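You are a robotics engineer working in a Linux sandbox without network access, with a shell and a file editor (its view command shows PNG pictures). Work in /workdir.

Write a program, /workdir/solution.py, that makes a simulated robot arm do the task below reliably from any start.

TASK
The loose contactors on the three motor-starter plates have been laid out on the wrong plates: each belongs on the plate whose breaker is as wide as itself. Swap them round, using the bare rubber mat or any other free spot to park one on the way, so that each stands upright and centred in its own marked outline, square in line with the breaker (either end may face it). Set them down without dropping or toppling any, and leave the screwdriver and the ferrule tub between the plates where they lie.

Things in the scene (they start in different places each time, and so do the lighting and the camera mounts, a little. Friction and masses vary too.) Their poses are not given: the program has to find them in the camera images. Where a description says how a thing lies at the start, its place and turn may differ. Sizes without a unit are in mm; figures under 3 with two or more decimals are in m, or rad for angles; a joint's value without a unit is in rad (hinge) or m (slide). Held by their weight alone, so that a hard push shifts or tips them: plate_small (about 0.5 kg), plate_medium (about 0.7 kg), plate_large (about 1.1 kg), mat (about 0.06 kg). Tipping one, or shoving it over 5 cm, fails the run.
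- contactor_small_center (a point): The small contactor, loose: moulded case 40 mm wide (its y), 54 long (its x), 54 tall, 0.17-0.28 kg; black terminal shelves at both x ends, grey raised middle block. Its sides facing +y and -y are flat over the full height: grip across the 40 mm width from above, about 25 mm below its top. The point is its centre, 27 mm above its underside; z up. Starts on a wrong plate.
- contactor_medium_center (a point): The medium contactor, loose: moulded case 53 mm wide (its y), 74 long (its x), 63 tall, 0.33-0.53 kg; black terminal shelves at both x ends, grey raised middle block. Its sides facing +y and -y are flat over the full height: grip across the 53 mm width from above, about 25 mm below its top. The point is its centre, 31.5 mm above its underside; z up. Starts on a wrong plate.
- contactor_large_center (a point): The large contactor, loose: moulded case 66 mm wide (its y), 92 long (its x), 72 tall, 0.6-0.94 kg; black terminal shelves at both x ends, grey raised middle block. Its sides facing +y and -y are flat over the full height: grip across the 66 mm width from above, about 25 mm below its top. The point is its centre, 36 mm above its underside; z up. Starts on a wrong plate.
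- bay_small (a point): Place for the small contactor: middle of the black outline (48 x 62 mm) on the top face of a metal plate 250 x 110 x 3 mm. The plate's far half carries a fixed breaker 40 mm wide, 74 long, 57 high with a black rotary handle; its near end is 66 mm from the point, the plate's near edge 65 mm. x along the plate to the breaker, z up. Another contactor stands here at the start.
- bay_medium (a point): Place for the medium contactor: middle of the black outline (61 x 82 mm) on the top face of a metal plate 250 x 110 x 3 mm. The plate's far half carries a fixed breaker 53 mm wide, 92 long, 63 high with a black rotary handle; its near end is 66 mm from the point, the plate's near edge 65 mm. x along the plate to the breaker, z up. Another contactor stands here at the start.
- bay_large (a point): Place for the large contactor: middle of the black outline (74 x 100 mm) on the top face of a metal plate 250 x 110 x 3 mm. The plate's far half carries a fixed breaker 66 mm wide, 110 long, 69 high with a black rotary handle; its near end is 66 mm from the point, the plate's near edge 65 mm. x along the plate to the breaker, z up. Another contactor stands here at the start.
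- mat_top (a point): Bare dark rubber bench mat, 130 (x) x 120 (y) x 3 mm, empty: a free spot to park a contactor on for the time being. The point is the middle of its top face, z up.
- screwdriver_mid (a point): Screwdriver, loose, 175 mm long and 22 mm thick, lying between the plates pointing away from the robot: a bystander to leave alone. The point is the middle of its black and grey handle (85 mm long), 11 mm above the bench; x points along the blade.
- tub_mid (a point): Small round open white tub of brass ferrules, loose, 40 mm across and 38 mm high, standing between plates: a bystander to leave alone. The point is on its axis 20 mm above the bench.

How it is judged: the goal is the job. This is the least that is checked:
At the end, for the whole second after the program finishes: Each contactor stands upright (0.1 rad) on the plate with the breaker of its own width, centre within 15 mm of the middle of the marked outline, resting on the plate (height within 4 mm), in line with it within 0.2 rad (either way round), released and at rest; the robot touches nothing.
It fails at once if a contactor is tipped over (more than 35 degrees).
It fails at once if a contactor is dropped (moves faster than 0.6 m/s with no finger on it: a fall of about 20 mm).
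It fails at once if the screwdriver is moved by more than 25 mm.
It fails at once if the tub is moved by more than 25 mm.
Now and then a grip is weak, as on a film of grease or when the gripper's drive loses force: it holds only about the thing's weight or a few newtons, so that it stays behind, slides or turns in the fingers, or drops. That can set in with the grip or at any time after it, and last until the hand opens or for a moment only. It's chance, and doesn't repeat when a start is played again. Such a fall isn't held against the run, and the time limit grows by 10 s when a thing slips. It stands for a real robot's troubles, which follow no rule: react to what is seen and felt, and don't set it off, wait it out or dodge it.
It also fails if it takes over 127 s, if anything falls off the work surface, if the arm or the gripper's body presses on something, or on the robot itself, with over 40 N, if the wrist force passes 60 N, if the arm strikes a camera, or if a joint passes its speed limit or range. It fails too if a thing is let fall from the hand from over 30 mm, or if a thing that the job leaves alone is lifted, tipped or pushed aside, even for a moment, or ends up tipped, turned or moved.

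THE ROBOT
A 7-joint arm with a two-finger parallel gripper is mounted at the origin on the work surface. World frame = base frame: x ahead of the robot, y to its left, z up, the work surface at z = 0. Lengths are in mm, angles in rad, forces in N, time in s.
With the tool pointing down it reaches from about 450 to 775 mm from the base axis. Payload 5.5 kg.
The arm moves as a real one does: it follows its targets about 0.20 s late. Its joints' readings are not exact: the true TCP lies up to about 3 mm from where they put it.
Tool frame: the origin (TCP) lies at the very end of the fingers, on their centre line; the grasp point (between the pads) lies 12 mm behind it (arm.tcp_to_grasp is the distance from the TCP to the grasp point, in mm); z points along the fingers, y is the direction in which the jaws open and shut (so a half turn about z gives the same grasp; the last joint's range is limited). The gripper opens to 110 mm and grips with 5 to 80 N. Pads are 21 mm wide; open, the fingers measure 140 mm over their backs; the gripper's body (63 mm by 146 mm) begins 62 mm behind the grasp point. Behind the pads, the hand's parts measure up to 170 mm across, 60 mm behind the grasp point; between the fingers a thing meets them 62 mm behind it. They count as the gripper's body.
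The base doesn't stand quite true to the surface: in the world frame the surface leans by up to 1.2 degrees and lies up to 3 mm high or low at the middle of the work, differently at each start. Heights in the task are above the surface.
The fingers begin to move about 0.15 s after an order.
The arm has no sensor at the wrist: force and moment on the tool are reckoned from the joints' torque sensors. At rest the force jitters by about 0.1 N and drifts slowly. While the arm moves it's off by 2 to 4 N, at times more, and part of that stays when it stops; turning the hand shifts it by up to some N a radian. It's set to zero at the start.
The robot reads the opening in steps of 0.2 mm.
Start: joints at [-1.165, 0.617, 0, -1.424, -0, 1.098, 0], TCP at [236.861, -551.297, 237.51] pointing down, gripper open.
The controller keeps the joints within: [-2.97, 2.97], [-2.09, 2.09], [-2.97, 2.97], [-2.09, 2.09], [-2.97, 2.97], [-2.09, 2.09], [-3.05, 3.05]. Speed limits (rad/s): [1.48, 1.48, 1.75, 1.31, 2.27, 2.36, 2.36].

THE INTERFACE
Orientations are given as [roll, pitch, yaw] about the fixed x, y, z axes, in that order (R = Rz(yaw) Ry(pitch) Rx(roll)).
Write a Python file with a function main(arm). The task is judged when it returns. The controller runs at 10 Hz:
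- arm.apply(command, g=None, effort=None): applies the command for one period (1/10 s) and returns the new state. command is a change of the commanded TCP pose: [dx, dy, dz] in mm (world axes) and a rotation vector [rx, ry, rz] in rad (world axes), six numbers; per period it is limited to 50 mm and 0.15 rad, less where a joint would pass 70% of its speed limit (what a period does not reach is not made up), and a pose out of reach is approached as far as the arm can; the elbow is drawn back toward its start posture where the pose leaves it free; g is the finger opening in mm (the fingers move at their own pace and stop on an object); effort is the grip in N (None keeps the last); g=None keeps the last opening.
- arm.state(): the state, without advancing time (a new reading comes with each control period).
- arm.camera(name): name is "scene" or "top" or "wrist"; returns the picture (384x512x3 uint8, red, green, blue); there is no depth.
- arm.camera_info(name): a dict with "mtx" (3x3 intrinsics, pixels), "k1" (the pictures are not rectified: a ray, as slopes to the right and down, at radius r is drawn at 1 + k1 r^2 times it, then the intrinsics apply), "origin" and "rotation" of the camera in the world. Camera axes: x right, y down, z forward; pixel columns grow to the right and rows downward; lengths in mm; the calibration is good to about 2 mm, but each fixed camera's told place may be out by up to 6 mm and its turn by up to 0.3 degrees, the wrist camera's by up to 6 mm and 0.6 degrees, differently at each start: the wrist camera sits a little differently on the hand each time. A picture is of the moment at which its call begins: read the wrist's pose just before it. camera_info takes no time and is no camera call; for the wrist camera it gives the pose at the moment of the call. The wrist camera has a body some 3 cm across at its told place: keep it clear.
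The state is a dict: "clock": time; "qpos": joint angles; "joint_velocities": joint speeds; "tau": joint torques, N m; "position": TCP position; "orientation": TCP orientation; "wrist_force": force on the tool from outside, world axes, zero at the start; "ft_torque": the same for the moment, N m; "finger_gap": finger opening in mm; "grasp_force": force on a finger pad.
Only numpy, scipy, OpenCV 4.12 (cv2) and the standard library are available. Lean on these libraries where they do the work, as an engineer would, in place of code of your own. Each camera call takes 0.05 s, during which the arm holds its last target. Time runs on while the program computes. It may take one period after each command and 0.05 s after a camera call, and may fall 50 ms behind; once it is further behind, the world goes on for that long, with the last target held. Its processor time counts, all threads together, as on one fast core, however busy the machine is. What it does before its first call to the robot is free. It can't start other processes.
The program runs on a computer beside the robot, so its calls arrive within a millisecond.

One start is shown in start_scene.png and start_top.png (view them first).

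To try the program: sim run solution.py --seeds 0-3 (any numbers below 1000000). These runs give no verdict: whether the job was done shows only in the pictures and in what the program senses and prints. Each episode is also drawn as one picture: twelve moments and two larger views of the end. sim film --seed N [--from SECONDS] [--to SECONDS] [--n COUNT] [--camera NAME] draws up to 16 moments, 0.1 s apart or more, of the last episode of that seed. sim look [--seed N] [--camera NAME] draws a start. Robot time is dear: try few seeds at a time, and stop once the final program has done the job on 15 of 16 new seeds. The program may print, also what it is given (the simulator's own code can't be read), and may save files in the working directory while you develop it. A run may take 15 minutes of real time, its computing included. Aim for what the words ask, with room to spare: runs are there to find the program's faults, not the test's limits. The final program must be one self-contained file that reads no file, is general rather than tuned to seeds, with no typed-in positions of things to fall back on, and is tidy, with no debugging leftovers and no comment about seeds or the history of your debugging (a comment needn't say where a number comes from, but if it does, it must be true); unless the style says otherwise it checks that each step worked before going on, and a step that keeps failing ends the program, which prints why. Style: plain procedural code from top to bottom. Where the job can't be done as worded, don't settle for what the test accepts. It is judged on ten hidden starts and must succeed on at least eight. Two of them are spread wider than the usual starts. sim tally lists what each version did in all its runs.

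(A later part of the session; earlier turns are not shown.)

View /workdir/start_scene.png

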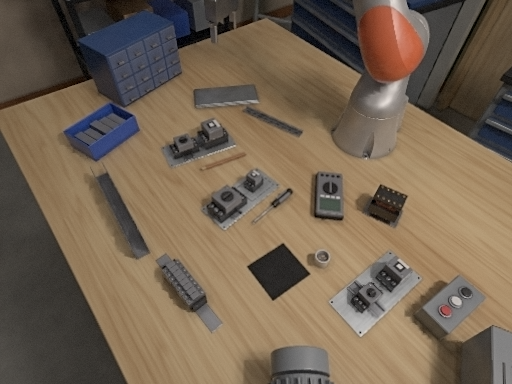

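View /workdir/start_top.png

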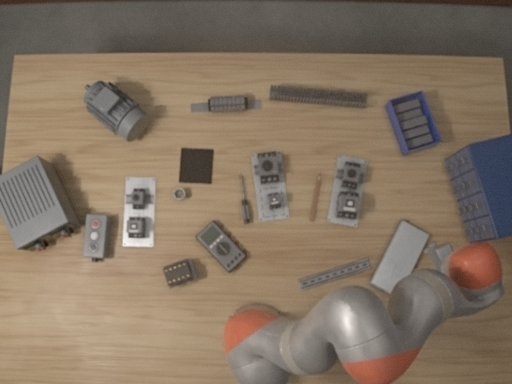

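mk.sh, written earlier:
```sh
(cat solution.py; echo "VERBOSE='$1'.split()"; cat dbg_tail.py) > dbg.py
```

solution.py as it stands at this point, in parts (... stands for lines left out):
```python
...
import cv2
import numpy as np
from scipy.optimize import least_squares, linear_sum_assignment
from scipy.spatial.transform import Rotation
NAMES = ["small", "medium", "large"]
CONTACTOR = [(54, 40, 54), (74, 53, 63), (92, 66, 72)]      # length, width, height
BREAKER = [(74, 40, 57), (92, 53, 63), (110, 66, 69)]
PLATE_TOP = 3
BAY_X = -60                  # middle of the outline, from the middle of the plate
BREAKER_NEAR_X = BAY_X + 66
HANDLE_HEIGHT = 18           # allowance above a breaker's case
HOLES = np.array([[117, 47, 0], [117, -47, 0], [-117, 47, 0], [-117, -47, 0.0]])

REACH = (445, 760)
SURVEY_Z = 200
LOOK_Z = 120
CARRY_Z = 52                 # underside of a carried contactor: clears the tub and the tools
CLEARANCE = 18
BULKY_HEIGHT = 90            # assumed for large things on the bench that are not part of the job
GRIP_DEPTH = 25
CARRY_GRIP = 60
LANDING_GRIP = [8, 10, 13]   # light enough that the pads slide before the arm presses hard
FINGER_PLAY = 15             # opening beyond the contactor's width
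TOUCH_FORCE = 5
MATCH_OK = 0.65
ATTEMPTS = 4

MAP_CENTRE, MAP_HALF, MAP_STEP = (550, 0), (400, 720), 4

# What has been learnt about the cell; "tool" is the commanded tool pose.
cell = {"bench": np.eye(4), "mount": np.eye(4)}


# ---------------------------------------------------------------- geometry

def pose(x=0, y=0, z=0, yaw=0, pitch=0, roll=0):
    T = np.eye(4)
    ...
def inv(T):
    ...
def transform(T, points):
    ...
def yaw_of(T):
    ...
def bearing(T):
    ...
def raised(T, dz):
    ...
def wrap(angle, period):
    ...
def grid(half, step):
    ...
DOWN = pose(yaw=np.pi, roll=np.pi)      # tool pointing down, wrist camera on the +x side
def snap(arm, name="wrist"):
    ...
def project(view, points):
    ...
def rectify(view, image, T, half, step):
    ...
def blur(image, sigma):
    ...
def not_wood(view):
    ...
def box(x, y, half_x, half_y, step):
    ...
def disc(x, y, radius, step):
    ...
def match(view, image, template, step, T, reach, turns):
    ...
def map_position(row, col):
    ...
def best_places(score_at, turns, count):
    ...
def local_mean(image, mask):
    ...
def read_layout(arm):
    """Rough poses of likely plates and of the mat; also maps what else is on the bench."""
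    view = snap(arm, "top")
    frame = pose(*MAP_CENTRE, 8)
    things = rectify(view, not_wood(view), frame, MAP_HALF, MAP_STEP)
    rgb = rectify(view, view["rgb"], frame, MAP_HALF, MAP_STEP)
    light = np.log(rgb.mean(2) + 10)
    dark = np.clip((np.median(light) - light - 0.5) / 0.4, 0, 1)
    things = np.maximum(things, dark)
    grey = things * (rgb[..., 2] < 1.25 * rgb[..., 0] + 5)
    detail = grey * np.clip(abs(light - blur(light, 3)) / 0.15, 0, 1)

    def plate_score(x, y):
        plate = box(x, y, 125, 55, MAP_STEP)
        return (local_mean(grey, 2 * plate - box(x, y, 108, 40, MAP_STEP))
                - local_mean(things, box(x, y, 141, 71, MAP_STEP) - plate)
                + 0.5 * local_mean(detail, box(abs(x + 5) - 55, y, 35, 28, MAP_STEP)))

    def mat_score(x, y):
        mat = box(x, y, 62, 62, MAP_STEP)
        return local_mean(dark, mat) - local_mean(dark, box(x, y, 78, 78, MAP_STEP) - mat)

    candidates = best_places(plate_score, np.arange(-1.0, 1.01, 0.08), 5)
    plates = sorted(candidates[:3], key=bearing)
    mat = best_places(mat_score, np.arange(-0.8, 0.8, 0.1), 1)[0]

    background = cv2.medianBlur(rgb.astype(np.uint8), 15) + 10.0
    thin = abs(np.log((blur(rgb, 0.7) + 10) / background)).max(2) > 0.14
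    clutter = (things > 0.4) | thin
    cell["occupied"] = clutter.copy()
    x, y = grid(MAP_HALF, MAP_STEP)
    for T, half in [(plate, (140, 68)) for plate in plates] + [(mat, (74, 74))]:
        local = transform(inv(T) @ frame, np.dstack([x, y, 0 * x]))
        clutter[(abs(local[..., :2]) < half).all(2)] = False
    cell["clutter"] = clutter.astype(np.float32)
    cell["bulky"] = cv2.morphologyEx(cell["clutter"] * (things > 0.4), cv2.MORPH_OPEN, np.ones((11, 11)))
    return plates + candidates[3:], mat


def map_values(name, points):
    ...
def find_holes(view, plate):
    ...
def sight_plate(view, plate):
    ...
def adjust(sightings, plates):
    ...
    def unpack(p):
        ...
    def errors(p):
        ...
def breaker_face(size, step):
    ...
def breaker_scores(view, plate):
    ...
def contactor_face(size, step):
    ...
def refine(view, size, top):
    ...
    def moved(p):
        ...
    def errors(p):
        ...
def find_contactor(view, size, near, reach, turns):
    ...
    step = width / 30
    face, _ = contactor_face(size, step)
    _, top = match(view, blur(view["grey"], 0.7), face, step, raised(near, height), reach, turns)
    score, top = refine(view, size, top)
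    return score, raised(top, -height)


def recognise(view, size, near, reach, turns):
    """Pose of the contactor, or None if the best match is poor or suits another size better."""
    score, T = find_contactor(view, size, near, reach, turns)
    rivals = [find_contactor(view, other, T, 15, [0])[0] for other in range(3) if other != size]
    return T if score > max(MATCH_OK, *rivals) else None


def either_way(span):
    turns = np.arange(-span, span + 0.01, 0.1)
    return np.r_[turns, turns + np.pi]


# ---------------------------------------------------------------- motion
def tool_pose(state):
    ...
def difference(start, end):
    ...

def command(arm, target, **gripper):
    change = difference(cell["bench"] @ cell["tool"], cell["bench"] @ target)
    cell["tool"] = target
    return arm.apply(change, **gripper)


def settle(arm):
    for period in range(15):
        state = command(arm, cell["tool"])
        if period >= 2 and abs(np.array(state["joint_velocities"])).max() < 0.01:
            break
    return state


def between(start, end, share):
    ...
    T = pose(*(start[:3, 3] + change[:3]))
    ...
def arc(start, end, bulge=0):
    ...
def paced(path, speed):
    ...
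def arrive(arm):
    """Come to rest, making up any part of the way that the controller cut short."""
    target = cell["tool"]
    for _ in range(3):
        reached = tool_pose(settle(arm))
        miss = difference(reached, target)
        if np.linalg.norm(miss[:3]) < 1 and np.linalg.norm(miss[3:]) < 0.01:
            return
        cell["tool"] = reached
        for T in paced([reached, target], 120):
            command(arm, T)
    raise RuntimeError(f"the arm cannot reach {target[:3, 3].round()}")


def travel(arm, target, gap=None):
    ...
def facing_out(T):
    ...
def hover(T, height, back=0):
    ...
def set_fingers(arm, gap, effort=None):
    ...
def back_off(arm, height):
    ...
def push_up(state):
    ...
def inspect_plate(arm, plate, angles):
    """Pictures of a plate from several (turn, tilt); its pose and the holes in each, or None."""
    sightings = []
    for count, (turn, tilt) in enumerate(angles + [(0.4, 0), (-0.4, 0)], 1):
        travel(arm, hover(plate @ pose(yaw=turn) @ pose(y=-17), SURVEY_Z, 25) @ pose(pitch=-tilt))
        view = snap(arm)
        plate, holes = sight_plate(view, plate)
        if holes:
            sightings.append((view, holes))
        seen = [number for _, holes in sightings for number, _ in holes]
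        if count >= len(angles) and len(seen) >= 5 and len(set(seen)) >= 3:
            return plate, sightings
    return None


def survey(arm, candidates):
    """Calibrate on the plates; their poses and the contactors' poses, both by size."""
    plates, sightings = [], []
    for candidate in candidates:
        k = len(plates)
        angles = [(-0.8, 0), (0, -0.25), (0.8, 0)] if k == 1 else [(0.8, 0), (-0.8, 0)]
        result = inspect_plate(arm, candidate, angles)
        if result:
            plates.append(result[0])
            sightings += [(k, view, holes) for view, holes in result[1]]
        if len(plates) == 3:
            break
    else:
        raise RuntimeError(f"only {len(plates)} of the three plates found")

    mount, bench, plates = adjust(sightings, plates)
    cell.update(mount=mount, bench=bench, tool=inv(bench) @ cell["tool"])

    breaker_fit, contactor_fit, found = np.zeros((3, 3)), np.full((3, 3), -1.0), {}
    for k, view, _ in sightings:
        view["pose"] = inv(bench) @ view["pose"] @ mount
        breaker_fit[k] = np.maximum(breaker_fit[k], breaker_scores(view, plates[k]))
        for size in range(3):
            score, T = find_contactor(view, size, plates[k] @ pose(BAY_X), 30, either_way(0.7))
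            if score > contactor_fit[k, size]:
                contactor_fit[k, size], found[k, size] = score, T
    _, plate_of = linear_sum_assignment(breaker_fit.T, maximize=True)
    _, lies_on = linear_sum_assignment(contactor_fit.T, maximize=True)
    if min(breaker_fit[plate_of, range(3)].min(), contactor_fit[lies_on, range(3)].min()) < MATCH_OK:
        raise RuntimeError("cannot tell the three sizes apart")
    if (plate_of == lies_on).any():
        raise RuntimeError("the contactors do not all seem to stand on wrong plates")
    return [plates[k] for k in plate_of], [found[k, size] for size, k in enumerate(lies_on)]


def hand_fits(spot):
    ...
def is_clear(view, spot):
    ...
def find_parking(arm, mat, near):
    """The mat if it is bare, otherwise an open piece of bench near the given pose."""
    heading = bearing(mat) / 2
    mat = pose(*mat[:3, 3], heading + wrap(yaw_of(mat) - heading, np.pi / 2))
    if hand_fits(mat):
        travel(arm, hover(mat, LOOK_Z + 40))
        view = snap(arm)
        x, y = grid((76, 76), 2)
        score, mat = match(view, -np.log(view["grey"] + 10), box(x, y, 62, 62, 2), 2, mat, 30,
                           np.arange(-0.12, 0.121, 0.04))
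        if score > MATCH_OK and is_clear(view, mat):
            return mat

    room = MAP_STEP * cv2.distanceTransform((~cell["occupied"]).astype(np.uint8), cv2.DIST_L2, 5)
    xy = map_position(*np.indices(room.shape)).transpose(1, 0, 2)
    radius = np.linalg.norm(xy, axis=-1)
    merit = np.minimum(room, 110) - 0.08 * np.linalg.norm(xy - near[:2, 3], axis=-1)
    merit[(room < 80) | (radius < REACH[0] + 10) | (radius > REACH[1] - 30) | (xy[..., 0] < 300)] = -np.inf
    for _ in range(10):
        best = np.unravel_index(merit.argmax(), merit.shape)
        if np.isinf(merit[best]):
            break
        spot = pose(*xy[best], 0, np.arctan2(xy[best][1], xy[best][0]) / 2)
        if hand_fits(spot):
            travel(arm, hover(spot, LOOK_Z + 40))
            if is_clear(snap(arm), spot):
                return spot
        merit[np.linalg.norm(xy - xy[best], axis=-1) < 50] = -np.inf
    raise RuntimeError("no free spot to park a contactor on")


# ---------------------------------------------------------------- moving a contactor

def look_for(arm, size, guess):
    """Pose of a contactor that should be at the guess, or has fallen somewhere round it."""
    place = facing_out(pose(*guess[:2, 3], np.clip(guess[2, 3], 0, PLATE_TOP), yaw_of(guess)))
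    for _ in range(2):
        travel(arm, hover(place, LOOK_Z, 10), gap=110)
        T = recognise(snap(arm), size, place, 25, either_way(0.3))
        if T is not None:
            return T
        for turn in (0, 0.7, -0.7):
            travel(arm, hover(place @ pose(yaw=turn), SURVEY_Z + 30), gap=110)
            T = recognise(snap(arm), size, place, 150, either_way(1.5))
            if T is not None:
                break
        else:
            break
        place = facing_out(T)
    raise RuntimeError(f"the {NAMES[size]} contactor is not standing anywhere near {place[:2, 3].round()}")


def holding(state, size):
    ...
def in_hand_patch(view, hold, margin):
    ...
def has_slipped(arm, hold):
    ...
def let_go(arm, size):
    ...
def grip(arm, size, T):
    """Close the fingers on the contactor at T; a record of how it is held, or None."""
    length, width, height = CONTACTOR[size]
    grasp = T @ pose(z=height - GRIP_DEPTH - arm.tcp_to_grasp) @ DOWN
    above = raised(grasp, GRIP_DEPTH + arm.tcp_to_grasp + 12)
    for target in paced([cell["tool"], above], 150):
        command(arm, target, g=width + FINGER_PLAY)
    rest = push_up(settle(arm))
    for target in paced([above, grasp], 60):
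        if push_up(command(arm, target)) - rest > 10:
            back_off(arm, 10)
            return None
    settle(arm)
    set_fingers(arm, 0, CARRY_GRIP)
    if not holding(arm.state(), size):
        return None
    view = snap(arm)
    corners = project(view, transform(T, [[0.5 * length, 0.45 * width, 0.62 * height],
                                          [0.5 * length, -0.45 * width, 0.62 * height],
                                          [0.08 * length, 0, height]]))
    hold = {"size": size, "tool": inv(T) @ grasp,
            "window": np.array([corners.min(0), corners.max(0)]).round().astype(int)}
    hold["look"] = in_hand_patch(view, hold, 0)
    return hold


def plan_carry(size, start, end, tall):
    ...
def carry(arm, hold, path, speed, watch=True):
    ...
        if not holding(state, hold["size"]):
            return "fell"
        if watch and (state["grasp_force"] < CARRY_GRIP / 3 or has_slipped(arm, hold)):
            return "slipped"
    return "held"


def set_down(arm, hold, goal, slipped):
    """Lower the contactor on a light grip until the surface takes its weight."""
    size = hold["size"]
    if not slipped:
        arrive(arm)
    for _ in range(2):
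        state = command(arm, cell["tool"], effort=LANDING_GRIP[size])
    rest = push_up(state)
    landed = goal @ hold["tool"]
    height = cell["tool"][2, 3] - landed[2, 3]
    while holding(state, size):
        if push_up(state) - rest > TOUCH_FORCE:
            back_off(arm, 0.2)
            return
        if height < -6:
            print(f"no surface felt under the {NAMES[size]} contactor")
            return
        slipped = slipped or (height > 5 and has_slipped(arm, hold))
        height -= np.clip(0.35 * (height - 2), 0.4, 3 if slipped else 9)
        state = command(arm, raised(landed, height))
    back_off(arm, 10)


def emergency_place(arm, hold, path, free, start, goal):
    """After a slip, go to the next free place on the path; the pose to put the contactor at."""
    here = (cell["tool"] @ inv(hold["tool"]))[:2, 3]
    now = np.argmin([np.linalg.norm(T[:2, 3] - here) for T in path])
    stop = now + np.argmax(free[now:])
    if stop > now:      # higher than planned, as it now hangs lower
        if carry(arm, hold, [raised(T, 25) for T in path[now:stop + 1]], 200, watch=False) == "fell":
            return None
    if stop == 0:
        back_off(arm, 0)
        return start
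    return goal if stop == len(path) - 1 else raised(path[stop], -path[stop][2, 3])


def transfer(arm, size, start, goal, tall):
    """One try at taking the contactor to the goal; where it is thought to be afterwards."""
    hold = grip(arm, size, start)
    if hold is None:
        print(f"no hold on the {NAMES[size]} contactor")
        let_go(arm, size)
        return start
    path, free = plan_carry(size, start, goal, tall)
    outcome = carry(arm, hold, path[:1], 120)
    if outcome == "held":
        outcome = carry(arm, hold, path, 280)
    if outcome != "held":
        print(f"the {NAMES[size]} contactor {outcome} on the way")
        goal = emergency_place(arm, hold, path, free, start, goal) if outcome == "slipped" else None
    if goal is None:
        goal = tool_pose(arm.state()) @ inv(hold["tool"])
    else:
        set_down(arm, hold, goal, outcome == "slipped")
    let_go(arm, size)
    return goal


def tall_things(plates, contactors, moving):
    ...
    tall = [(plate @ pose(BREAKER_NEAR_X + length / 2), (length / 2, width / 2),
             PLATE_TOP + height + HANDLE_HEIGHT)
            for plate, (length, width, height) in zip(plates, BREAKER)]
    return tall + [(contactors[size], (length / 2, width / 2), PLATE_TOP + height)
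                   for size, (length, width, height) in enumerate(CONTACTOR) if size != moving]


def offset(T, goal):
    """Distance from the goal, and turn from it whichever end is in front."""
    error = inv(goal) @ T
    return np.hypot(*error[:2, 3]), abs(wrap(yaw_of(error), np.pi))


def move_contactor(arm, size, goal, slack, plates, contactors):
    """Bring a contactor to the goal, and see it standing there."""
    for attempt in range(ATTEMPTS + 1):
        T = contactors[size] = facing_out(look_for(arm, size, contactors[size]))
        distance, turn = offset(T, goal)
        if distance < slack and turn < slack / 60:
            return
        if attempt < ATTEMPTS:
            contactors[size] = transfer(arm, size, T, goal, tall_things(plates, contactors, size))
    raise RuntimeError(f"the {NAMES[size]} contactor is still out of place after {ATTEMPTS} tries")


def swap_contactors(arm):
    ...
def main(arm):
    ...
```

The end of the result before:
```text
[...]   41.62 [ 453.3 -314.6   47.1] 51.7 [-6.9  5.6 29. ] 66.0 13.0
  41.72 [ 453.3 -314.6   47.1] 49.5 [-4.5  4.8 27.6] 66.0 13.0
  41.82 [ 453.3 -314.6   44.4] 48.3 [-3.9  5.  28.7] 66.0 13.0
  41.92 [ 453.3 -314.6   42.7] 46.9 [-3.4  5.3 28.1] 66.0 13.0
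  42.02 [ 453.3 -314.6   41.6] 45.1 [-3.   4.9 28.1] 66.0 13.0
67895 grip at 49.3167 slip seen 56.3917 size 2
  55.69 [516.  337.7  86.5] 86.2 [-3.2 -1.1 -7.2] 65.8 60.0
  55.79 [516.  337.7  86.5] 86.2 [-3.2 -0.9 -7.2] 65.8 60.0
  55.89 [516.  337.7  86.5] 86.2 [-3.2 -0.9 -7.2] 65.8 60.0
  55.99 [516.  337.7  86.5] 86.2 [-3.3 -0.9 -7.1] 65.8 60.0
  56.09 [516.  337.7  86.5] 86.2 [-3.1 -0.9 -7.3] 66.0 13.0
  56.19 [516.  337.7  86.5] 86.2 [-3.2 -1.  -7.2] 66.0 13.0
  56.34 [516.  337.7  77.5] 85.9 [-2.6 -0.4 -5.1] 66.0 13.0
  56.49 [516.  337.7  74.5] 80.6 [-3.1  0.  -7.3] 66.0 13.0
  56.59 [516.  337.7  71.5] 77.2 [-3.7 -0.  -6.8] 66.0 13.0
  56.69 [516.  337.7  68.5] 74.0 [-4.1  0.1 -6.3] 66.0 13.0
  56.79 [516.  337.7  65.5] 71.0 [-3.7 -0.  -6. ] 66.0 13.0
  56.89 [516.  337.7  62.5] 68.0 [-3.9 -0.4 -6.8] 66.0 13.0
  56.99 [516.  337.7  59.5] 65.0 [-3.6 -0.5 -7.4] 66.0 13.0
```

```bash
cd /workdir; sim run dbg.py --seeds 12,13 | grep -v -e survey -e is_clear
```

```text
seed 12: ran (93.2 s, 1.2 s of it while the program computed)
  peaks (forces smoothed over 0.04 s; joint_speed as a share of its limit): {'wrist_N': 15.25, 'joint_speed': 0.45}
  printed:
    38.5 set_down ('h', -0.4, 'F', [-2.0, -2.1, 6.8, 17.2], 'minscore', 0.78, 'maxshift', 0, None, None)
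    53.8 set_down ('h', 0.3, 'F', [-6.5, -6.3, 1.2, 10.9], 'minscore', 0.88, 'maxshift', 0.0, None, None)
    69.3 set_down ('h', -0.0, 'F', [-4.4, -4.0, 5.1, 11.6], 'minscore', 0.83, 'maxshift', 0.0, None, None)
    84.9 set_down ('h', 0.2, 'F', [-2.7, -0.1, 9.2, 14.7], 'minscore', 0.71, 'maxshift', 0.0, None, None)
    small contactor: 0.5 mm and 0.004 rad from its outline
    medium contactor: 0.4 mm and 0.013 rad from its outline
    large contactor: 0.3 mm and 0.016 rad from its outline
    all three contactors stand on their own plates
    data/run_24193.pkl
seed 13: ran (87.76 s, 1.21 s of it while the program computed)
  peaks (forces smoothed over 0.04 s; joint_speed as a share of its limit): {'wrist_N': 17.81, 'joint_speed': 0.43}
  printed:
    35.7 set_down ('h', -0.0, 'F', [-2.4, -2.2, 4.5, 13.3], 'minscore', 0.8, 'maxshift', 0, None, None)
    50.2 set_down ('h', -0.1, 'F', [-6.1, -5.8, 1.3, 9.4], 'minscore', 0.84, 'maxshift', 0.0, None, None)
    64.3 set_down ('h', 0.0, 'F', [-4.8, -4.5, 11.9, 19.9], 'minscore', 0.86, 'maxshift', 0.0, None, None)
    78.3 set_down ('h', 0.0, 'F', [-1.8, -1.8, 5.5, 10.8], 'minscore', 0.81, 'maxshift', 0.0, None, None)
    small contactor: 0.9 mm and 0.001 rad from its outline
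    medium contactor: 1.0 mm and 0.010 rad from its outline
    large contactor: 1.1 mm and 0.001 rad from its outline
    all three contactors stand on their own plates
    data/run_12180.pkl
seed 12 drawn, picture: /workdir/pics/film_27_12.png
seed 13 drawn, picture: /workdir/pics/film_27_13.png
2 run
```

```bash
cd /workdir; python3 - <<'E'
s=open('solution.py').read()
def rep(a,b):
    global s
    assert s.count(a)==1,a
    s=s.replace(a,b)
def cut(a,b,new):
    global s
    i=s.index(a); j=s.index(b,i); s=s[:i]+new+s[j:]
cut("def set_down(","def emergency_place",'''def set_down(arm, hold, goal, slipped):
    """Lower the contactor, the last of the way on a light grip, until the surface takes it."""
    size = hold["size"]
    if not slipped:
        slipped = carry(arm, hold, [raised(goal, LANDING_Z)], 100) != "held"
        if slipped:
            print(f"the {NAMES[size]} contactor slipped on the way down")
            back_off(arm, 5)
        else:
            arrive(arm)
    for _ in range(2):
        state = command(arm, cell["tool"], effort=LANDING_GRIP[size])
    rest = min(push_up(state), hold["unloaded"] + 2)    # it may be standing already
    landed = goal @ hold["tool"]
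    height = cell["tool"][2, 3] - landed[2, 3]
    while holding(state, size):
        if push_up(state) - rest > TOUCH_FORCE:
            back_off(arm, 0.2)
            return
        if height < -6:
            print(f"no surface felt under the {NAMES[size]} contactor")
            return
        height -= np.clip(0.35 * (height - 1), 0.4, 3)
        state = command(arm, raised(landed, height))
    back_off(arm, 10)


''')
rep("CLEARANCE = 18\n","LANDING_Z = 15               # below this the grip is light and the surface is felt for\nCLEARANCE = 18\n")
rep("""        back_off(arm, 0)
        return start""","        return start")
rep("""    settle(arm)
    set_fingers(arm, 0, CARRY_GRIP)""","""    unloaded = push_up(settle(arm))
    set_fingers(arm, 0, CARRY_GRIP)""")
rep('''"tool": inv(T) @ grasp,\n''','''"tool": inv(T) @ grasp, "unloaded": unloaded,\n''')
open('solution.py','w').write(s)
E
sh mk.sh "carry set_down look_for"; cat >> dbg.py <<'E'
_lf=look_for; N=[0]
def look_for(arm,size,guess):
    N[0]+=1
    if N[0] in (2,3,5): guess=guess@pose(*[(-30,85,50),(20,-80,50),(50,60,50)][N[0]%3],[.9,-.6,.3][N[0]%3]); print('wrong guess')
    return _lf(arm,size,guess)
E
sim run dbg.py --seeds 16,17
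```

```text
seed 16: ran (102.87 s, 1.68 s of it while the program computed)
  peaks (forces smoothed over 0.04 s; joint_speed as a share of its limit): {'wrist_N': 24.77, 'joint_speed': 0.69}
  printed:
    26.9 look_for (0, [(0, 0.87), (1, 0.42), (2, 0.33)], ([416.0, -310.9, 3.0], [0.0, 0.0, 0.101]))
    38.4 set_down ('h', 0.3, 'F', [-2.7, -2.8, 6.7, 12.1], 'minscore', 0.84, 'maxshift', 0, None, None)
    wrong guess
    46.3 look_for (0, [(0, 0.89), (1, 0.42), (2, 0.45)], ([697.9, 89.4, 3.0], [0.0, 0.0, -0.156]))
    wrong guess
    52.3 look_for (2, [(2, 0.88), (0, 0.49), (1, 0.72)], ([460.7, -54.4, 3.0], [0.0, 0.0, 0.101]))
    61.2 set_down ('h', 0.3, 'F', [-7.9, -5.3, 13.7, 26.7], 'minscore', 0.89, 'maxshift', 0.0, None, None)
    63.2 look_for (2, [(2, 0.84), (0, 0.51), (1, 0.71)], ([417.8, -307.1, 3.0], [0.0, 0.0, 0.15]))
    wrong guess
    71.1 look_for (1, [(1, 0.93), (0, 0.58), (2, 0.43)], ([479.5, 448.2, 3.0], [0.0, 0.0, -0.087]))
    81.2 set_down ('h', -0.7, 'F', [-3.8, -3.9, 10.7, 20.3], 'minscore', 0.86, 'maxshift', 0.0, None, None)
    83.3 look_for (1, [(1, 0.9), (0, 0.63), (2, 0.49)], ([458.7, -52.8, 3.0], [0.0, 0.0, 0.075]))
    85.6 look_for (0, [(0, 0.88), (1, 0.43), (2, 0.46)], ([697.8, 89.4, 3.0], [0.0, 0.0, -0.155]))
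    95.2 set_down ('h', -0.2, 'F', [-1.1, -1.0, 6.9, 13.2], 'minscore', 0.87, 'maxshift', 0.0, None, None)
    97.2 look_for (0, [(0, 0.89), (1, 0.33), (2, 0.4)], ([479.6, 450.3, 3.0], [0.0, 0.0, -0.047]))
    99.8 look_for (1, [(1, 0.89), (0, 0.64), (2, 0.49)], ([458.8, -52.8, 3.0], [0.0, 0.0, 0.08]))
    101.4 look_for (2, [(2, 0.85), (0, 0.51), (1, 0.7)], ([417.8, -307.1, 3.0], [0.0, 0.0, 0.15]))
    small contactor: 0.7 mm and 0.015 rad from its outline
    medium contactor: 0.7 mm and 0.002 rad from its outline
    large contactor: 0.8 mm and 0.010 rad from its outline
    all three contactors stand on their own plates
    data/run_76116.pkl
seed 17: ran (97.68 s, 1.68 s of it while the program computed)
  peaks (forces smoothed over 0.04 s; joint_speed as a share of its limit): {'wrist_N': 15.25, 'joint_speed': 0.61}
  printed:
    24.1 look_for (0, [(0, 0.85), (1, 0.39), (2, 0.37)], ([378.0, 257.1, 3.0], [0.0, 0.0, 0.026]))
    32.6 set_down ('h', -0.3, 'F', [-1.6, -1.6, 12.5, 15.7], 'minscore', 0.87, 'maxshift', 0, None, None)
    wrong guess
    40.3 look_for (0, [(0, 0.87), (1, 0.45), (2, 0.44)], ([509.5, 79.8, 3.0], [0.0, 0.0, -0.09]))
    wrong guess
    48.0 look_for (2, [(2, 0.88), (0, 0.49), (1, 0.72)], ([576.0, -185.2, 3.0], [0.0, 0.0, 0.126]))
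    59.4 set_down ('h', 0.1, 'F', [-7.3, -7.3, 7.9, 15.0], 'minscore', 0.84, 'maxshift', 0.0, None, None)
    61.4 look_for (2, [(2, 0.81), (0, 0.56), (1, 0.67)], ([384.1, 261.9, 3.0], [0.0, 0.0, 0.036]))
    wrong guess
    67.9 look_for (1, [(1, 0.89), (0, 0.64), (2, 0.38)], ([405.2, -376.5, 3.0], [0.0, 0.0, 0.016]))
    76.5 set_down ('h', 0.2, 'F', [-3.1, -3.2, 7.3, 13.9], 'minscore', 0.9, 'maxshift', 0.0, None, None)
    78.5 look_for (1, [(1, 0.87), (0, 0.6), (2, 0.4)], ([577.7, -180.6, 3.0], [0.0, 0.0, 0.037]))
    80.3 look_for (0, [(0, 0.87), (1, 0.45), (2, 0.45)], ([509.4, 79.9, 3.0], [0.0, 0.0, -0.094]))
    90.0 set_down ('h', -0.2, 'F', [-0.8, -0.7, 10.5, 17.0], 'minscore', 0.81, 'maxshift', 0.0, None, None)
    92.0 look_for (0, [(0, 0.88), (1, 0.37), (2, 0.35)], ([405.5, -375.2, 3.0], [0.0, 0.0, -0.066]))
    93.8 look_for (1, [(1, 0.88), (0, 0.59), (2, 0.4)], ([577.7, -180.6, 3.0], [0.0, 0.0, 0.037]))
    96.2 look_for (2, [(2, 0.81), (0, 0.55), (1, 0.67)], ([383.9, 262.1, 3.0], [0.0, 0.0, 0.034]))
    small contactor: 1.0 mm and 0.008 rad from its outline
    medium contactor: 1.1 mm and 0.001 rad from its outline
    large contactor: 1.1 mm and 0.006 rad from its outline
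    all three contactors stand on their own plates
    data/run_72644.pkl
seed 16 drawn, picture: /workdir/pics/film_29_16.png
seed 17 drawn, picture: /workdir/pics/film_29_17.png
2 run
```

```bash
cd /workdir; python3 - <<'E'
s=open('solution.py').read()
def rep(a,b):
    global s
    assert s.count(a)==1,a
    s=s.replace(a,b)
def cut(a,b,new):
    global s
    i=s.index(a); j=s.index(b,i); s=s[:i]+new+s[j:]
cut("def recognise(","def either_way",'''def recognise(view, size, near, reach, turns, others):
    """Pose of the contactor, or None if the best match is poor or is one of the others."""
    score, T = find_contactor(view, size, near, reach, turns)
    return T if score > MATCH_OK and all(offset(T, other)[0] > 35 for other in others) else None


''')
i=s.index("def offset("); j=s.index("def move_contactor"); off=s[i:j]; s=s[:i]+s[j:]
rep("def grid(",off+"def grid(")
rep('''def look_for(arm, size, guess):
    """Pose of a contactor that should be at the guess, or has fallen somewhere round it."""
''','''def look_for(arm, size, contactors):
    """Pose of a contactor that should be where it was last known, or has fallen near there."""
    guess, others = contactors[size], contactors[:size] + contactors[size + 1:]
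''')
rep("either_way(0.3))","either_way(0.3), others)")
rep("either_way(1.5))","either_way(1.5), others)")
rep("look_for(arm, size, contactors[size])","look_for(arm, size, contactors)")
rep("MATCH_OK = 0.65","MATCH_OK = 0.7")
rep('''# What has been learnt about the cell; "tool" is the commanded tool pose.''','''# What is known of the cell: the bench frame, the correction to the wrist camera's mounting and,
# added as the program runs, the commanded tool pose and the maps of the bench.''')
open('solution.py','w').write(s)
E
sed -n '/^# ------.* moving a contactor/,$p' solution.py; python3 -m pyflakes solution.py; awk 'length>105' solution.py
```

View /workdir/pics/film_29_16.png

```text
# ---------------------------------------------------------------- moving a contactor

def look_for(arm, size, contactors):
    """Pose of a contactor that should be where it was last known, or has fallen near there."""
    guess, others = contactors[size], contactors[:size] + contactors[size + 1:]
    place = facing_out(pose(*guess[:2, 3], np.clip(guess[2, 3], 0, PLATE_TOP), yaw_of(guess)))
    for _ in range(2):
        travel(arm, hover(place, LOOK_Z, 10), gap=110)
        T = recognise(snap(arm), size, place, 25, either_way(0.3), others)
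        if T is not None:
            return T
        for turn in (0, 0.7, -0.7):
            travel(arm, hover(place @ pose(yaw=turn), SURVEY_Z + 30), gap=110)
            T = recognise(snap(arm), size, place, 150, either_way(1.5), others)
            if T is not None:
                break
        else:
            break
        place = facing_out(T)
    raise RuntimeError(f"the {NAMES[size]} contactor is not standing anywhere near {place[:2, 3].round()}")


def holding(state, size):
    return abs(state["finger_gap"] - CONTACTOR[size][1]) < 4


def in_hand_patch(view, hold, margin):
    """Fine detail of the part of the picture that the held contactor fills."""
    (left, top), (right, bottom) = hold["window"] + [[-margin], [margin]]
    light = np.log(view["grey"] + 15)
    return (blur(light, 1) - blur(light, 3))[top:bottom, left:right]


def has_slipped(arm, hold):
    """Whether the contactor has moved in the fingers since it was gripped."""
    margin = 8
    scores = cv2.matchTemplate(in_hand_patch(snap(arm), hold, margin), hold["look"], cv2.TM_CCOEFF_NORMED)
    _, score, _, (col, row) = cv2.minMaxLoc(scores)
    return score < 0.3 or np.hypot(col - margin, row - margin) > 2.5


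def let_go(arm, size):
    width = CONTACTOR[size][1]
    for _ in range(2):
        if set_fingers(arm, width + FINGER_PLAY) > width + FINGER_PLAY / 2:
            return
    raise RuntimeError("the fingers do not open")


def grip(arm, size, T):
    """Close the fingers on the contactor at T; a record of how it is held, or None."""
    length, width, height = CONTACTOR[size]
    grasp = T @ pose(z=height - GRIP_DEPTH - arm.tcp_to_grasp) @ DOWN
    above = raised(grasp, GRIP_DEPTH + arm.tcp_to_grasp + 12)
    for target in paced([cell["tool"], above], 150):
        command(arm, target, g=width + FINGER_PLAY)
    rest = push_up(settle(arm))
    for target in paced([above, grasp], 60):
        if push_up(command(arm, target)) - rest > 10:
            back_off(arm, 10)
            return None
    unloaded = push_up(settle(arm))
    set_fingers(arm, 0, CARRY_GRIP)
    if not holding(arm.state(), size):
        return None
    view = snap(arm)
    corners = project(view, transform(T, [[0.5 * length, 0.45 * width, 0.62 * height],
                                          [0.5 * length, -0.45 * width, 0.62 * height],
                                          [0.08 * length, 0, height]]))
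    hold = {"size": size, "tool": inv(T) @ grasp, "unloaded": unloaded,
            "window": np.array([corners.min(0), corners.max(0)]).round().astype(int)}
    hold["look"] = in_hand_patch(view, hold, 0)
    return hold


def plan_carry(size, start, end, tall):
    """Low path of the contactor's underside, and where along it there is room to put it down."""
    length, width, _ = CONTACTOR[size]
    x, y = grid((length / 2 + 8, width / 2 + 25), 6)
    footprint = np.c_[x.ravel(), y.ravel(), 0 * x.ravel()]
    plans = []
    for bulge in range(-150, 151, 30):
        path = arc(raised(start, CARRY_Z - start[2, 3]), raised(end, CARRY_Z - end[2, 3]), bulge)
        under = np.array([transform(T, footprint) for T in path])
        clutter, bulky = map_values("clutter", under).mean(1), map_values("bulky", under).mean(1)
        below = BULKY_HEIGHT * (bulky > 0)
        for T, half, top in tall:
            over = (abs(transform(inv(T), under)[..., :2]) < np.add(half, 4)).all(2).any(1)
            below = np.maximum(below, top * over)
        strides = np.linalg.norm(np.diff(under.mean(1), axis=0), axis=1)
        along = np.r_[0, np.cumsum(strides)]
        ramps = np.maximum(abs(along - along[:, None]) - 25, 0) * 0.6
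        rise = np.maximum((below + CLEARANCE - ramps).max(1) - CARRY_Z, 0)
        cost = strides @ (1 + 15 * clutter + 100 * bulky + rise / 15)[1:]
        free = (clutter == 0) & (below == 0)
        free[[0, -1]] = True
        plans.append((cost, [raised(T, dz) for T, dz in zip(path, rise)], free))
    return min(plans, key=lambda plan: plan[0])[1:]


def carry(arm, hold, path, speed, watch=True):
    """Take the held contactor along the path; the outcome is "held", "slipped" or "fell"."""
    for target in paced([cell["tool"]] + [T @ hold["tool"] for T in path], speed):
        state = command(arm, target)
        if not holding(state, hold["size"]):
            return "fell"
        if watch and (state["grasp_force"] < CARRY_GRIP / 3 or has_slipped(arm, hold)):
            return "slipped"
    return "held"


def set_down(arm, hold, goal, slipped):
    """Lower the contactor, the last of the way on a light grip, until the surface takes it."""
    size = hold["size"]
    if not slipped:
        slipped = carry(arm, hold, [raised(goal, LANDING_Z)], 100) != "held"
        if slipped:
            print(f"the {NAMES[size]} contactor slipped on the way down")
            back_off(arm, 5)
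        else:
            arrive(arm)
    for _ in range(2):
        state = command(arm, cell["tool"], effort=LANDING_GRIP[size])
    rest = min(push_up(state), hold["unloaded"] + 2)    # it may be standing already
    landed = goal @ hold["tool"]
    height = cell["tool"][2, 3] - landed[2, 3]
    while holding(state, size):
        if push_up(state) - rest > TOUCH_FORCE:
            back_off(arm, 0.2)
            return
        if height < -6:
            print(f"no surface felt under the {NAMES[size]} contactor")
            return
        height -= np.clip(0.35 * (height - 1), 0.4, 3)
        state = command(arm, raised(landed, height))
    back_off(arm, 10)


def emergency_place(arm, hold, path, free, start, goal):
    """After a slip, go to the next free place on the path; the pose to put the contactor at."""
    here = (cell["tool"] @ inv(hold["tool"]))[:2, 3]
    now = np.argmin([np.linalg.norm(T[:2, 3] - here) for T in path])
    stop = now + np.argmax(free[now:])
    if stop > now:      # higher than planned, as it now hangs lower
        if carry(arm, hold, [raised(T, 25) for T in path[now:stop + 1]], 200, watch=False) == "fell":
            return None
    if stop == 0:
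        return start
    return goal if stop == len(path) - 1 else raised(path[stop], -path[stop][2, 3])


def transfer(arm, size, start, goal, tall):
    """One try at taking the contactor to the goal; where it is thought to be afterwards."""
    hold = grip(arm, size, start)
    if hold is None:
        print(f"no hold on the {NAMES[size]} contactor")
        let_go(arm, size)
        return start
    path, free = plan_carry(size, start, goal, tall)
    outcome = carry(arm, hold, path[:1], 120)
    if outcome == "held":
        outcome = carry(arm, hold, path, 280)
    if outcome != "held":
        print(f"the {NAMES[size]} contactor {outcome} on the way")
        goal = emergency_place(arm, hold, path, free, start, goal) if outcome == "slipped" else None
    if goal is None:
        goal = tool_pose(arm.state()) @ inv(hold["tool"])
    else:
        set_down(arm, hold, goal, outcome == "slipped")
    let_go(arm, size)
    return goal


def tall_things(plates, contactors, moving):
    """(pose, half sizes, top height) of the breakers and of the contactors that stay put."""
    tall = [(plate @ pose(BREAKER_NEAR_X + length / 2), (length / 2, width / 2),
             PLATE_TOP + height + HANDLE_HEIGHT)
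            for plate, (length, width, height) in zip(plates, BREAKER)]
    return tall + [(contactors[size], (length / 2, width / 2), PLATE_TOP + height)
                   for size, (length, width, height) in enumerate(CONTACTOR) if size != moving]


def move_contactor(arm, size, goal, slack, plates, contactors):
    """Bring a contactor to the goal, and see it standing there."""
    for attempt in range(ATTEMPTS + 1):
        T = contactors[size] = facing_out(look_for(arm, size, contactors))
        distance, turn = offset(T, goal)
        if distance < slack and turn < slack / 60:
            return
        if attempt < ATTEMPTS:
            contactors[size] = transfer(arm, size, T, goal, tall_things(plates, contactors, size))
    raise RuntimeError(f"the {NAMES[size]} contactor is still out of place after {ATTEMPTS} tries")


def swap_contactors(arm):
    cell["tool"] = tool_pose(arm.state())
    candidates, mat = read_layout(arm)
    plates, contactors = survey(arm, candidates)
    bays = [plate @ pose(BAY_X) for plate in plates]

    # With all three on wrong plates, each move frees the bay that the next one needs.
    first = min((1, 2), key=lambda size: offset(contactors[0], bays[size])[0])
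    parking = find_parking(arm, mat, contactors[0])
    move_contactor(arm, 0, parking, 20, plates, contactors)
    for size in (first, 3 - first, 0):
        move_contactor(arm, size, bays[size], 3.5, plates, contactors)

    # See that the later moves have not disturbed the earlier ones.
    for size in (3 - first, first):
        move_contactor(arm, size, bays[size], 5, plates, contactors)
    for size, name in enumerate(NAMES):
        distance, turn = offset(contactors[size], bays[size])
        print(f"{name} contactor: {distance:.1f} mm and {turn:.3f} rad from its outline")


def main(arm):
    try:
        swap_contactors(arm)
        print("all three contactors stand on their own plates")
    except RuntimeError as reason:
        print("stopped:", reason)
    merit[(room < 80) | (radius < REACH[0] + 10) | (radius > REACH[1] - 30) | (xy[..., 0] < 300)] = -np.inf
    raise RuntimeError(f"the {NAMES[size]} contactor is not standing anywhere near {place[:2, 3].round()}")
    scores = cv2.matchTemplate(in_hand_patch(snap(arm), hold, margin), hold["look"], cv2.TM_CCOEFF_NORMED)
```

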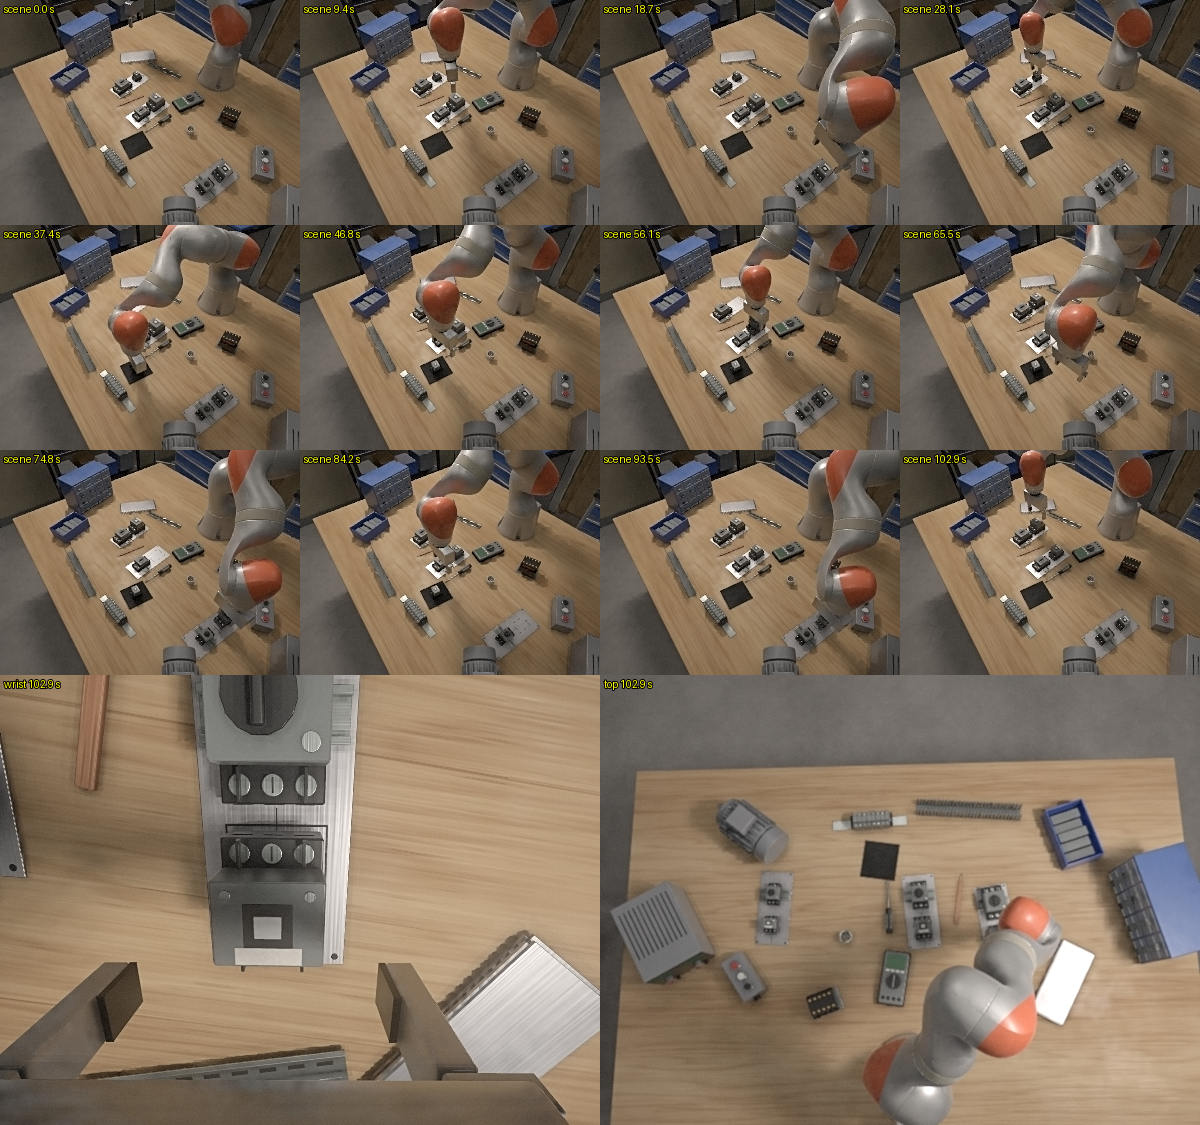

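```bash
cd /workdir; python3 - <<'E'
s=open('solution.py').read()
def rep(a,b):
    global s
    assert s.count(a)==1,a
    s=s.replace(a,b)
def cut(a,b,new):
    global s
    i=s.index(a); j=s.index(b,i); s=s[:i]+new+s[j:]
rep("""        angles = [(-0.8, 0), (0, -0.25), (0.8, 0)] if""","""        tilt = 0.25 if np.hypot(*candidate[:2, 3]) > 580 else -0.25     # whichever is in reach
        angles = [(-0.8, 0), (0, tilt), (0.8, 0)] if""")
rep("""        travel(arm, hover(plate @ pose(yaw=turn) @ pose(y=-17), SURVEY_Z, 25) @ pose(pitch=-tilt))
""","""        upright = hover(plate @ pose(yaw=turn) @ pose(y=-17), SURVEY_Z, 25)
        travel(arm, upright @ pose(pitch=-tilt))
""")
rep("""cell["occupied"] = clutter.copy()""","""cell["occupied"] = clutter.astype(np.float32)""")
rep("""(~cell["occupied"]).astype""","""(cell["occupied"] == 0).astype""")
rep("""        free = (clutter == 0) & (below == 0)
""","""        level = ~map_values("occupied", under[:, abs(footprint[:, 1]) < width / 2 + 8]).any(1)
        free = level & (clutter == 0) & (below == 0)
""")
cut("def emergency_place","def transfer",'''def emergency_place(arm, hold, path, free, start, goal):
    """After a slip, go to the nearest free place on the path; the pose to put the contactor at."""
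    here = (cell["tool"] @ inv(hold["tool"]))[:2, 3]
    now = np.argmin([np.linalg.norm(T[:2, 3] - here) for T in path])
    stop = min(np.flatnonzero(free), key=lambda k: abs(k - now))
    if stop != now:
        way = path[now:stop + 1] if stop > now else path[stop:now + 1][::-1]
        higher = [raised(T, 25) for T in way]       # as it now hangs lower
        if carry(arm, hold, higher, 200, watch=False) == "fell":
            return None
    return {0: start, len(path) - 1: goal}.get(stop, raised(path[stop], -path[stop][2, 3]))


''')
rep("def grip(arm, size, T):","def grip(arm, size, T, may_lean):")
rep("""    set_fingers(arm, 0, CARRY_GRIP)
""","""    if may_lean:        # ease it off the surface first, so that squaring up does not jam it
        set_fingers(arm, 0, LANDING_GRIP[size])
        command(arm, raised(grasp, 3))
        settle(arm)
    set_fingers(arm, 0, CARRY_GRIP)
""")
rep("""    corners = project(view, transform(T, [[0.5 * length, 0.45 * width, 0.62 * height],
                                          [0.5 * length, -0.45 * width, 0.62 * height],
                                          [0.08 * length, 0, height]]))
""","""    front = np.array([[0.5, 0.45, 0.62], [0.5, -0.45, 0.62], [0.08, 0, 1]]) * CONTACTOR[size]
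    corners = project(view, transform(cell["tool"] @ inv(grasp) @ T, front))
""")
rep('''a record of how it is held, or None."""
    length, width, height''','''a record of how it is held, or None."""
    _, width, height''')
rep("def transfer(arm, size, start, goal, tall):","def transfer(arm, size, start, goal, tall, retry):")
rep("grip(arm, size, start)","grip(arm, size, start, may_lean=retry)")
rep("""            contactors[size] = transfer(arm, size, T, goal, tall_things(plates, contactors, size))
""","""            tall = tall_things(plates, contactors, size)
            contactors[size] = transfer(arm, size, T, goal, tall, retry=attempt > 0)
""")
rep("""    merit[(room < 80) | (radius < REACH[0] + 10) | (radius > REACH[1] - 30) | (xy[..., 0] < 300)] = -np.inf
""","""    in_reach = (radius > REACH[0] + 10) & (radius < REACH[1] - 30) & (xy[..., 0] > 300)
    merit[(room < 80) | ~in_reach] = -np.inf
""")
rep("""is not standing anywhere near {place""","""is not standing near {place""")
rep("""    scores = cv2.matchTemplate(in_hand_patch(snap(arm), hold, margin), hold["look"], cv2.TM_CCOEFF_NORMED)
""","""    patch = in_hand_patch(snap(arm), hold, margin)
    scores = cv2.matchTemplate(patch, hold["look"], cv2.TM_CCOEFF_NORMED)
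""")
open('solution.py','w').write(s)
E
sh mk.sh "carry set_down"; cat >> dbg.py <<'E'
_hs=has_slipped; N=[0]
def has_slipped(arm,hold):
    N[0]+=1
    return _hs(arm,hold) or N[0] in (17,75)
E
sim run dbg.py --seeds 18-20
```

```text
seed 18: ran (100.02 s, 1.27 s of it while the program computed)
  peaks (forces smoothed over 0.04 s; joint_speed as a share of its limit): {'wrist_N': 15.25, 'joint_speed': 0.47}
  printed:
    31.1 carry slipped
    the small contactor slipped on the way
    36.9 set_down ('h', -0.4, 'F', [-0.8, -0.5, 14.0, 16.4], 'minscore', 0.91, 'maxshift', 0, None, None)
    48.9 set_down ('h', -0.2, 'F', [-1.0, -1.1, 7.0, 12.7], 'minscore', 0.93, 'maxshift', 0.0, None, None)
    60.1 carry slipped
    the large contactor slipped on the way
    64.2 set_down ('h', 0.0, 'F', [-6.1, -4.9, 3.9, 10.0], 'minscore', 0.91, 'maxshift', 0.0, None, None)
    78.6 set_down ('h', 0.2, 'F', [-3.3, -3.7, 10.1, 16.7], 'minscore', 0.89, 'maxshift', 0.0, None, None)
    90.6 set_down ('h', -0.1, 'F', [-1.1, -1.0, 11.2, 16.3], 'minscore', 0.89, 'maxshift', 0.0, None, None)
    small contactor: 0.5 mm and 0.008 rad from its outline
    medium contactor: 0.4 mm and 0.001 rad from its outline
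    large contactor: 0.6 mm and 0.004 rad from its outline
    all three contactors stand on their own plates
    data/run_53067.pkl
seed 19: ran (88.18 s, 1.18 s of it while the program computed)
  peaks (forces smoothed over 0.04 s; joint_speed as a share of its limit): {'wrist_N': 18.91, 'joint_speed': 0.54}
  printed:
    30.7 carry slipped
    the small contactor slipped on the way
    33.6 set_down ('h', -0.3, 'F', [-2.8, -2.4, 9.4, 13.8], 'minscore', 0.86, 'maxshift', 0, None, None)
    49.4 set_down ('h', 0.4, 'F', [-7.8, -7.8, 0.2, 7.3], 'minscore', 0.83, 'maxshift', 0.0, None, None)
    59.2 carry slipped
    the medium contactor slipped on the way
    63.4 set_down ('h', 0.2, 'F', [-4.9, -3.0, 13.8, 18.2], 'minscore', 0.85, 'maxshift', 0.0, None, None)
    79.7 set_down ('h', -0.7, 'F', [-2.8, -3.0, 15.2, 14.4], 'minscore', 0.74, 'maxshift', 0.0, None, None)
    small contactor: 0.7 mm and 0.001 rad from its outline
    medium contactor: 0.7 mm and 0.010 rad from its outline
    large contactor: 0.8 mm and 0.005 rad from its outline
    all three contactors stand on their own plates
    data/run_70662.pkl
seed 20: ran (103.99 s, 1.24 s of it while the program computed)
  peaks (forces smoothed over 0.04 s; joint_speed as a share of its limit): {'wrist_N': 18.3, 'joint_speed': 0.43}
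  printed:
    32.8 carry slipped
    the small contactor slipped on the way
    36.4 set_down ('h', 3.7, 'F', [-2.0, -1.6, 15.7, 14.9], 'minscore', 0.92, 'maxshift', 0, None, None)
    50.6 set_down ('h', -0.7, 'F', [-5.3, -5.3, 5.8, 20.8], 'minscore', 0.91, 'maxshift', 0.0, None, None)
    62.5 carry slipped
    the medium contactor slipped on the way
    65.1 set_down ('h', 1.2, 'F', [-3.5, -3.5, 5.3, 9.1], 'minscore', 0.9, 'maxshift', 0.0, None, None)
    79.3 set_down ('h', -0.9, 'F', [-2.9, -2.5, 9.1, 15.7], 'minscore', 0.91, 'maxshift', 0.0, None, None)
    94.6 set_down ('h', -0.5, 'F', [-1.2, -1.1, 12.6, 15.2], 'minscore', 0.77, 'maxshift', 0.0, None, None)
    small contactor: 0.5 mm and 0.003 rad from its outline
    medium contactor: 0.5 mm and 0.003 rad from its outline
    large contactor: 0.6 mm and 0.001 rad from its outline
    all three contactors stand on their own plates
    data/run_85299.pkl
seed 18 drawn, picture: /workdir/pics/film_32_18.png
seed 19 drawn, picture: /workdir/pics/film_32_19.png
seed 20 drawn, picture: /workdir/pics/film_32_20.png
3 run
```

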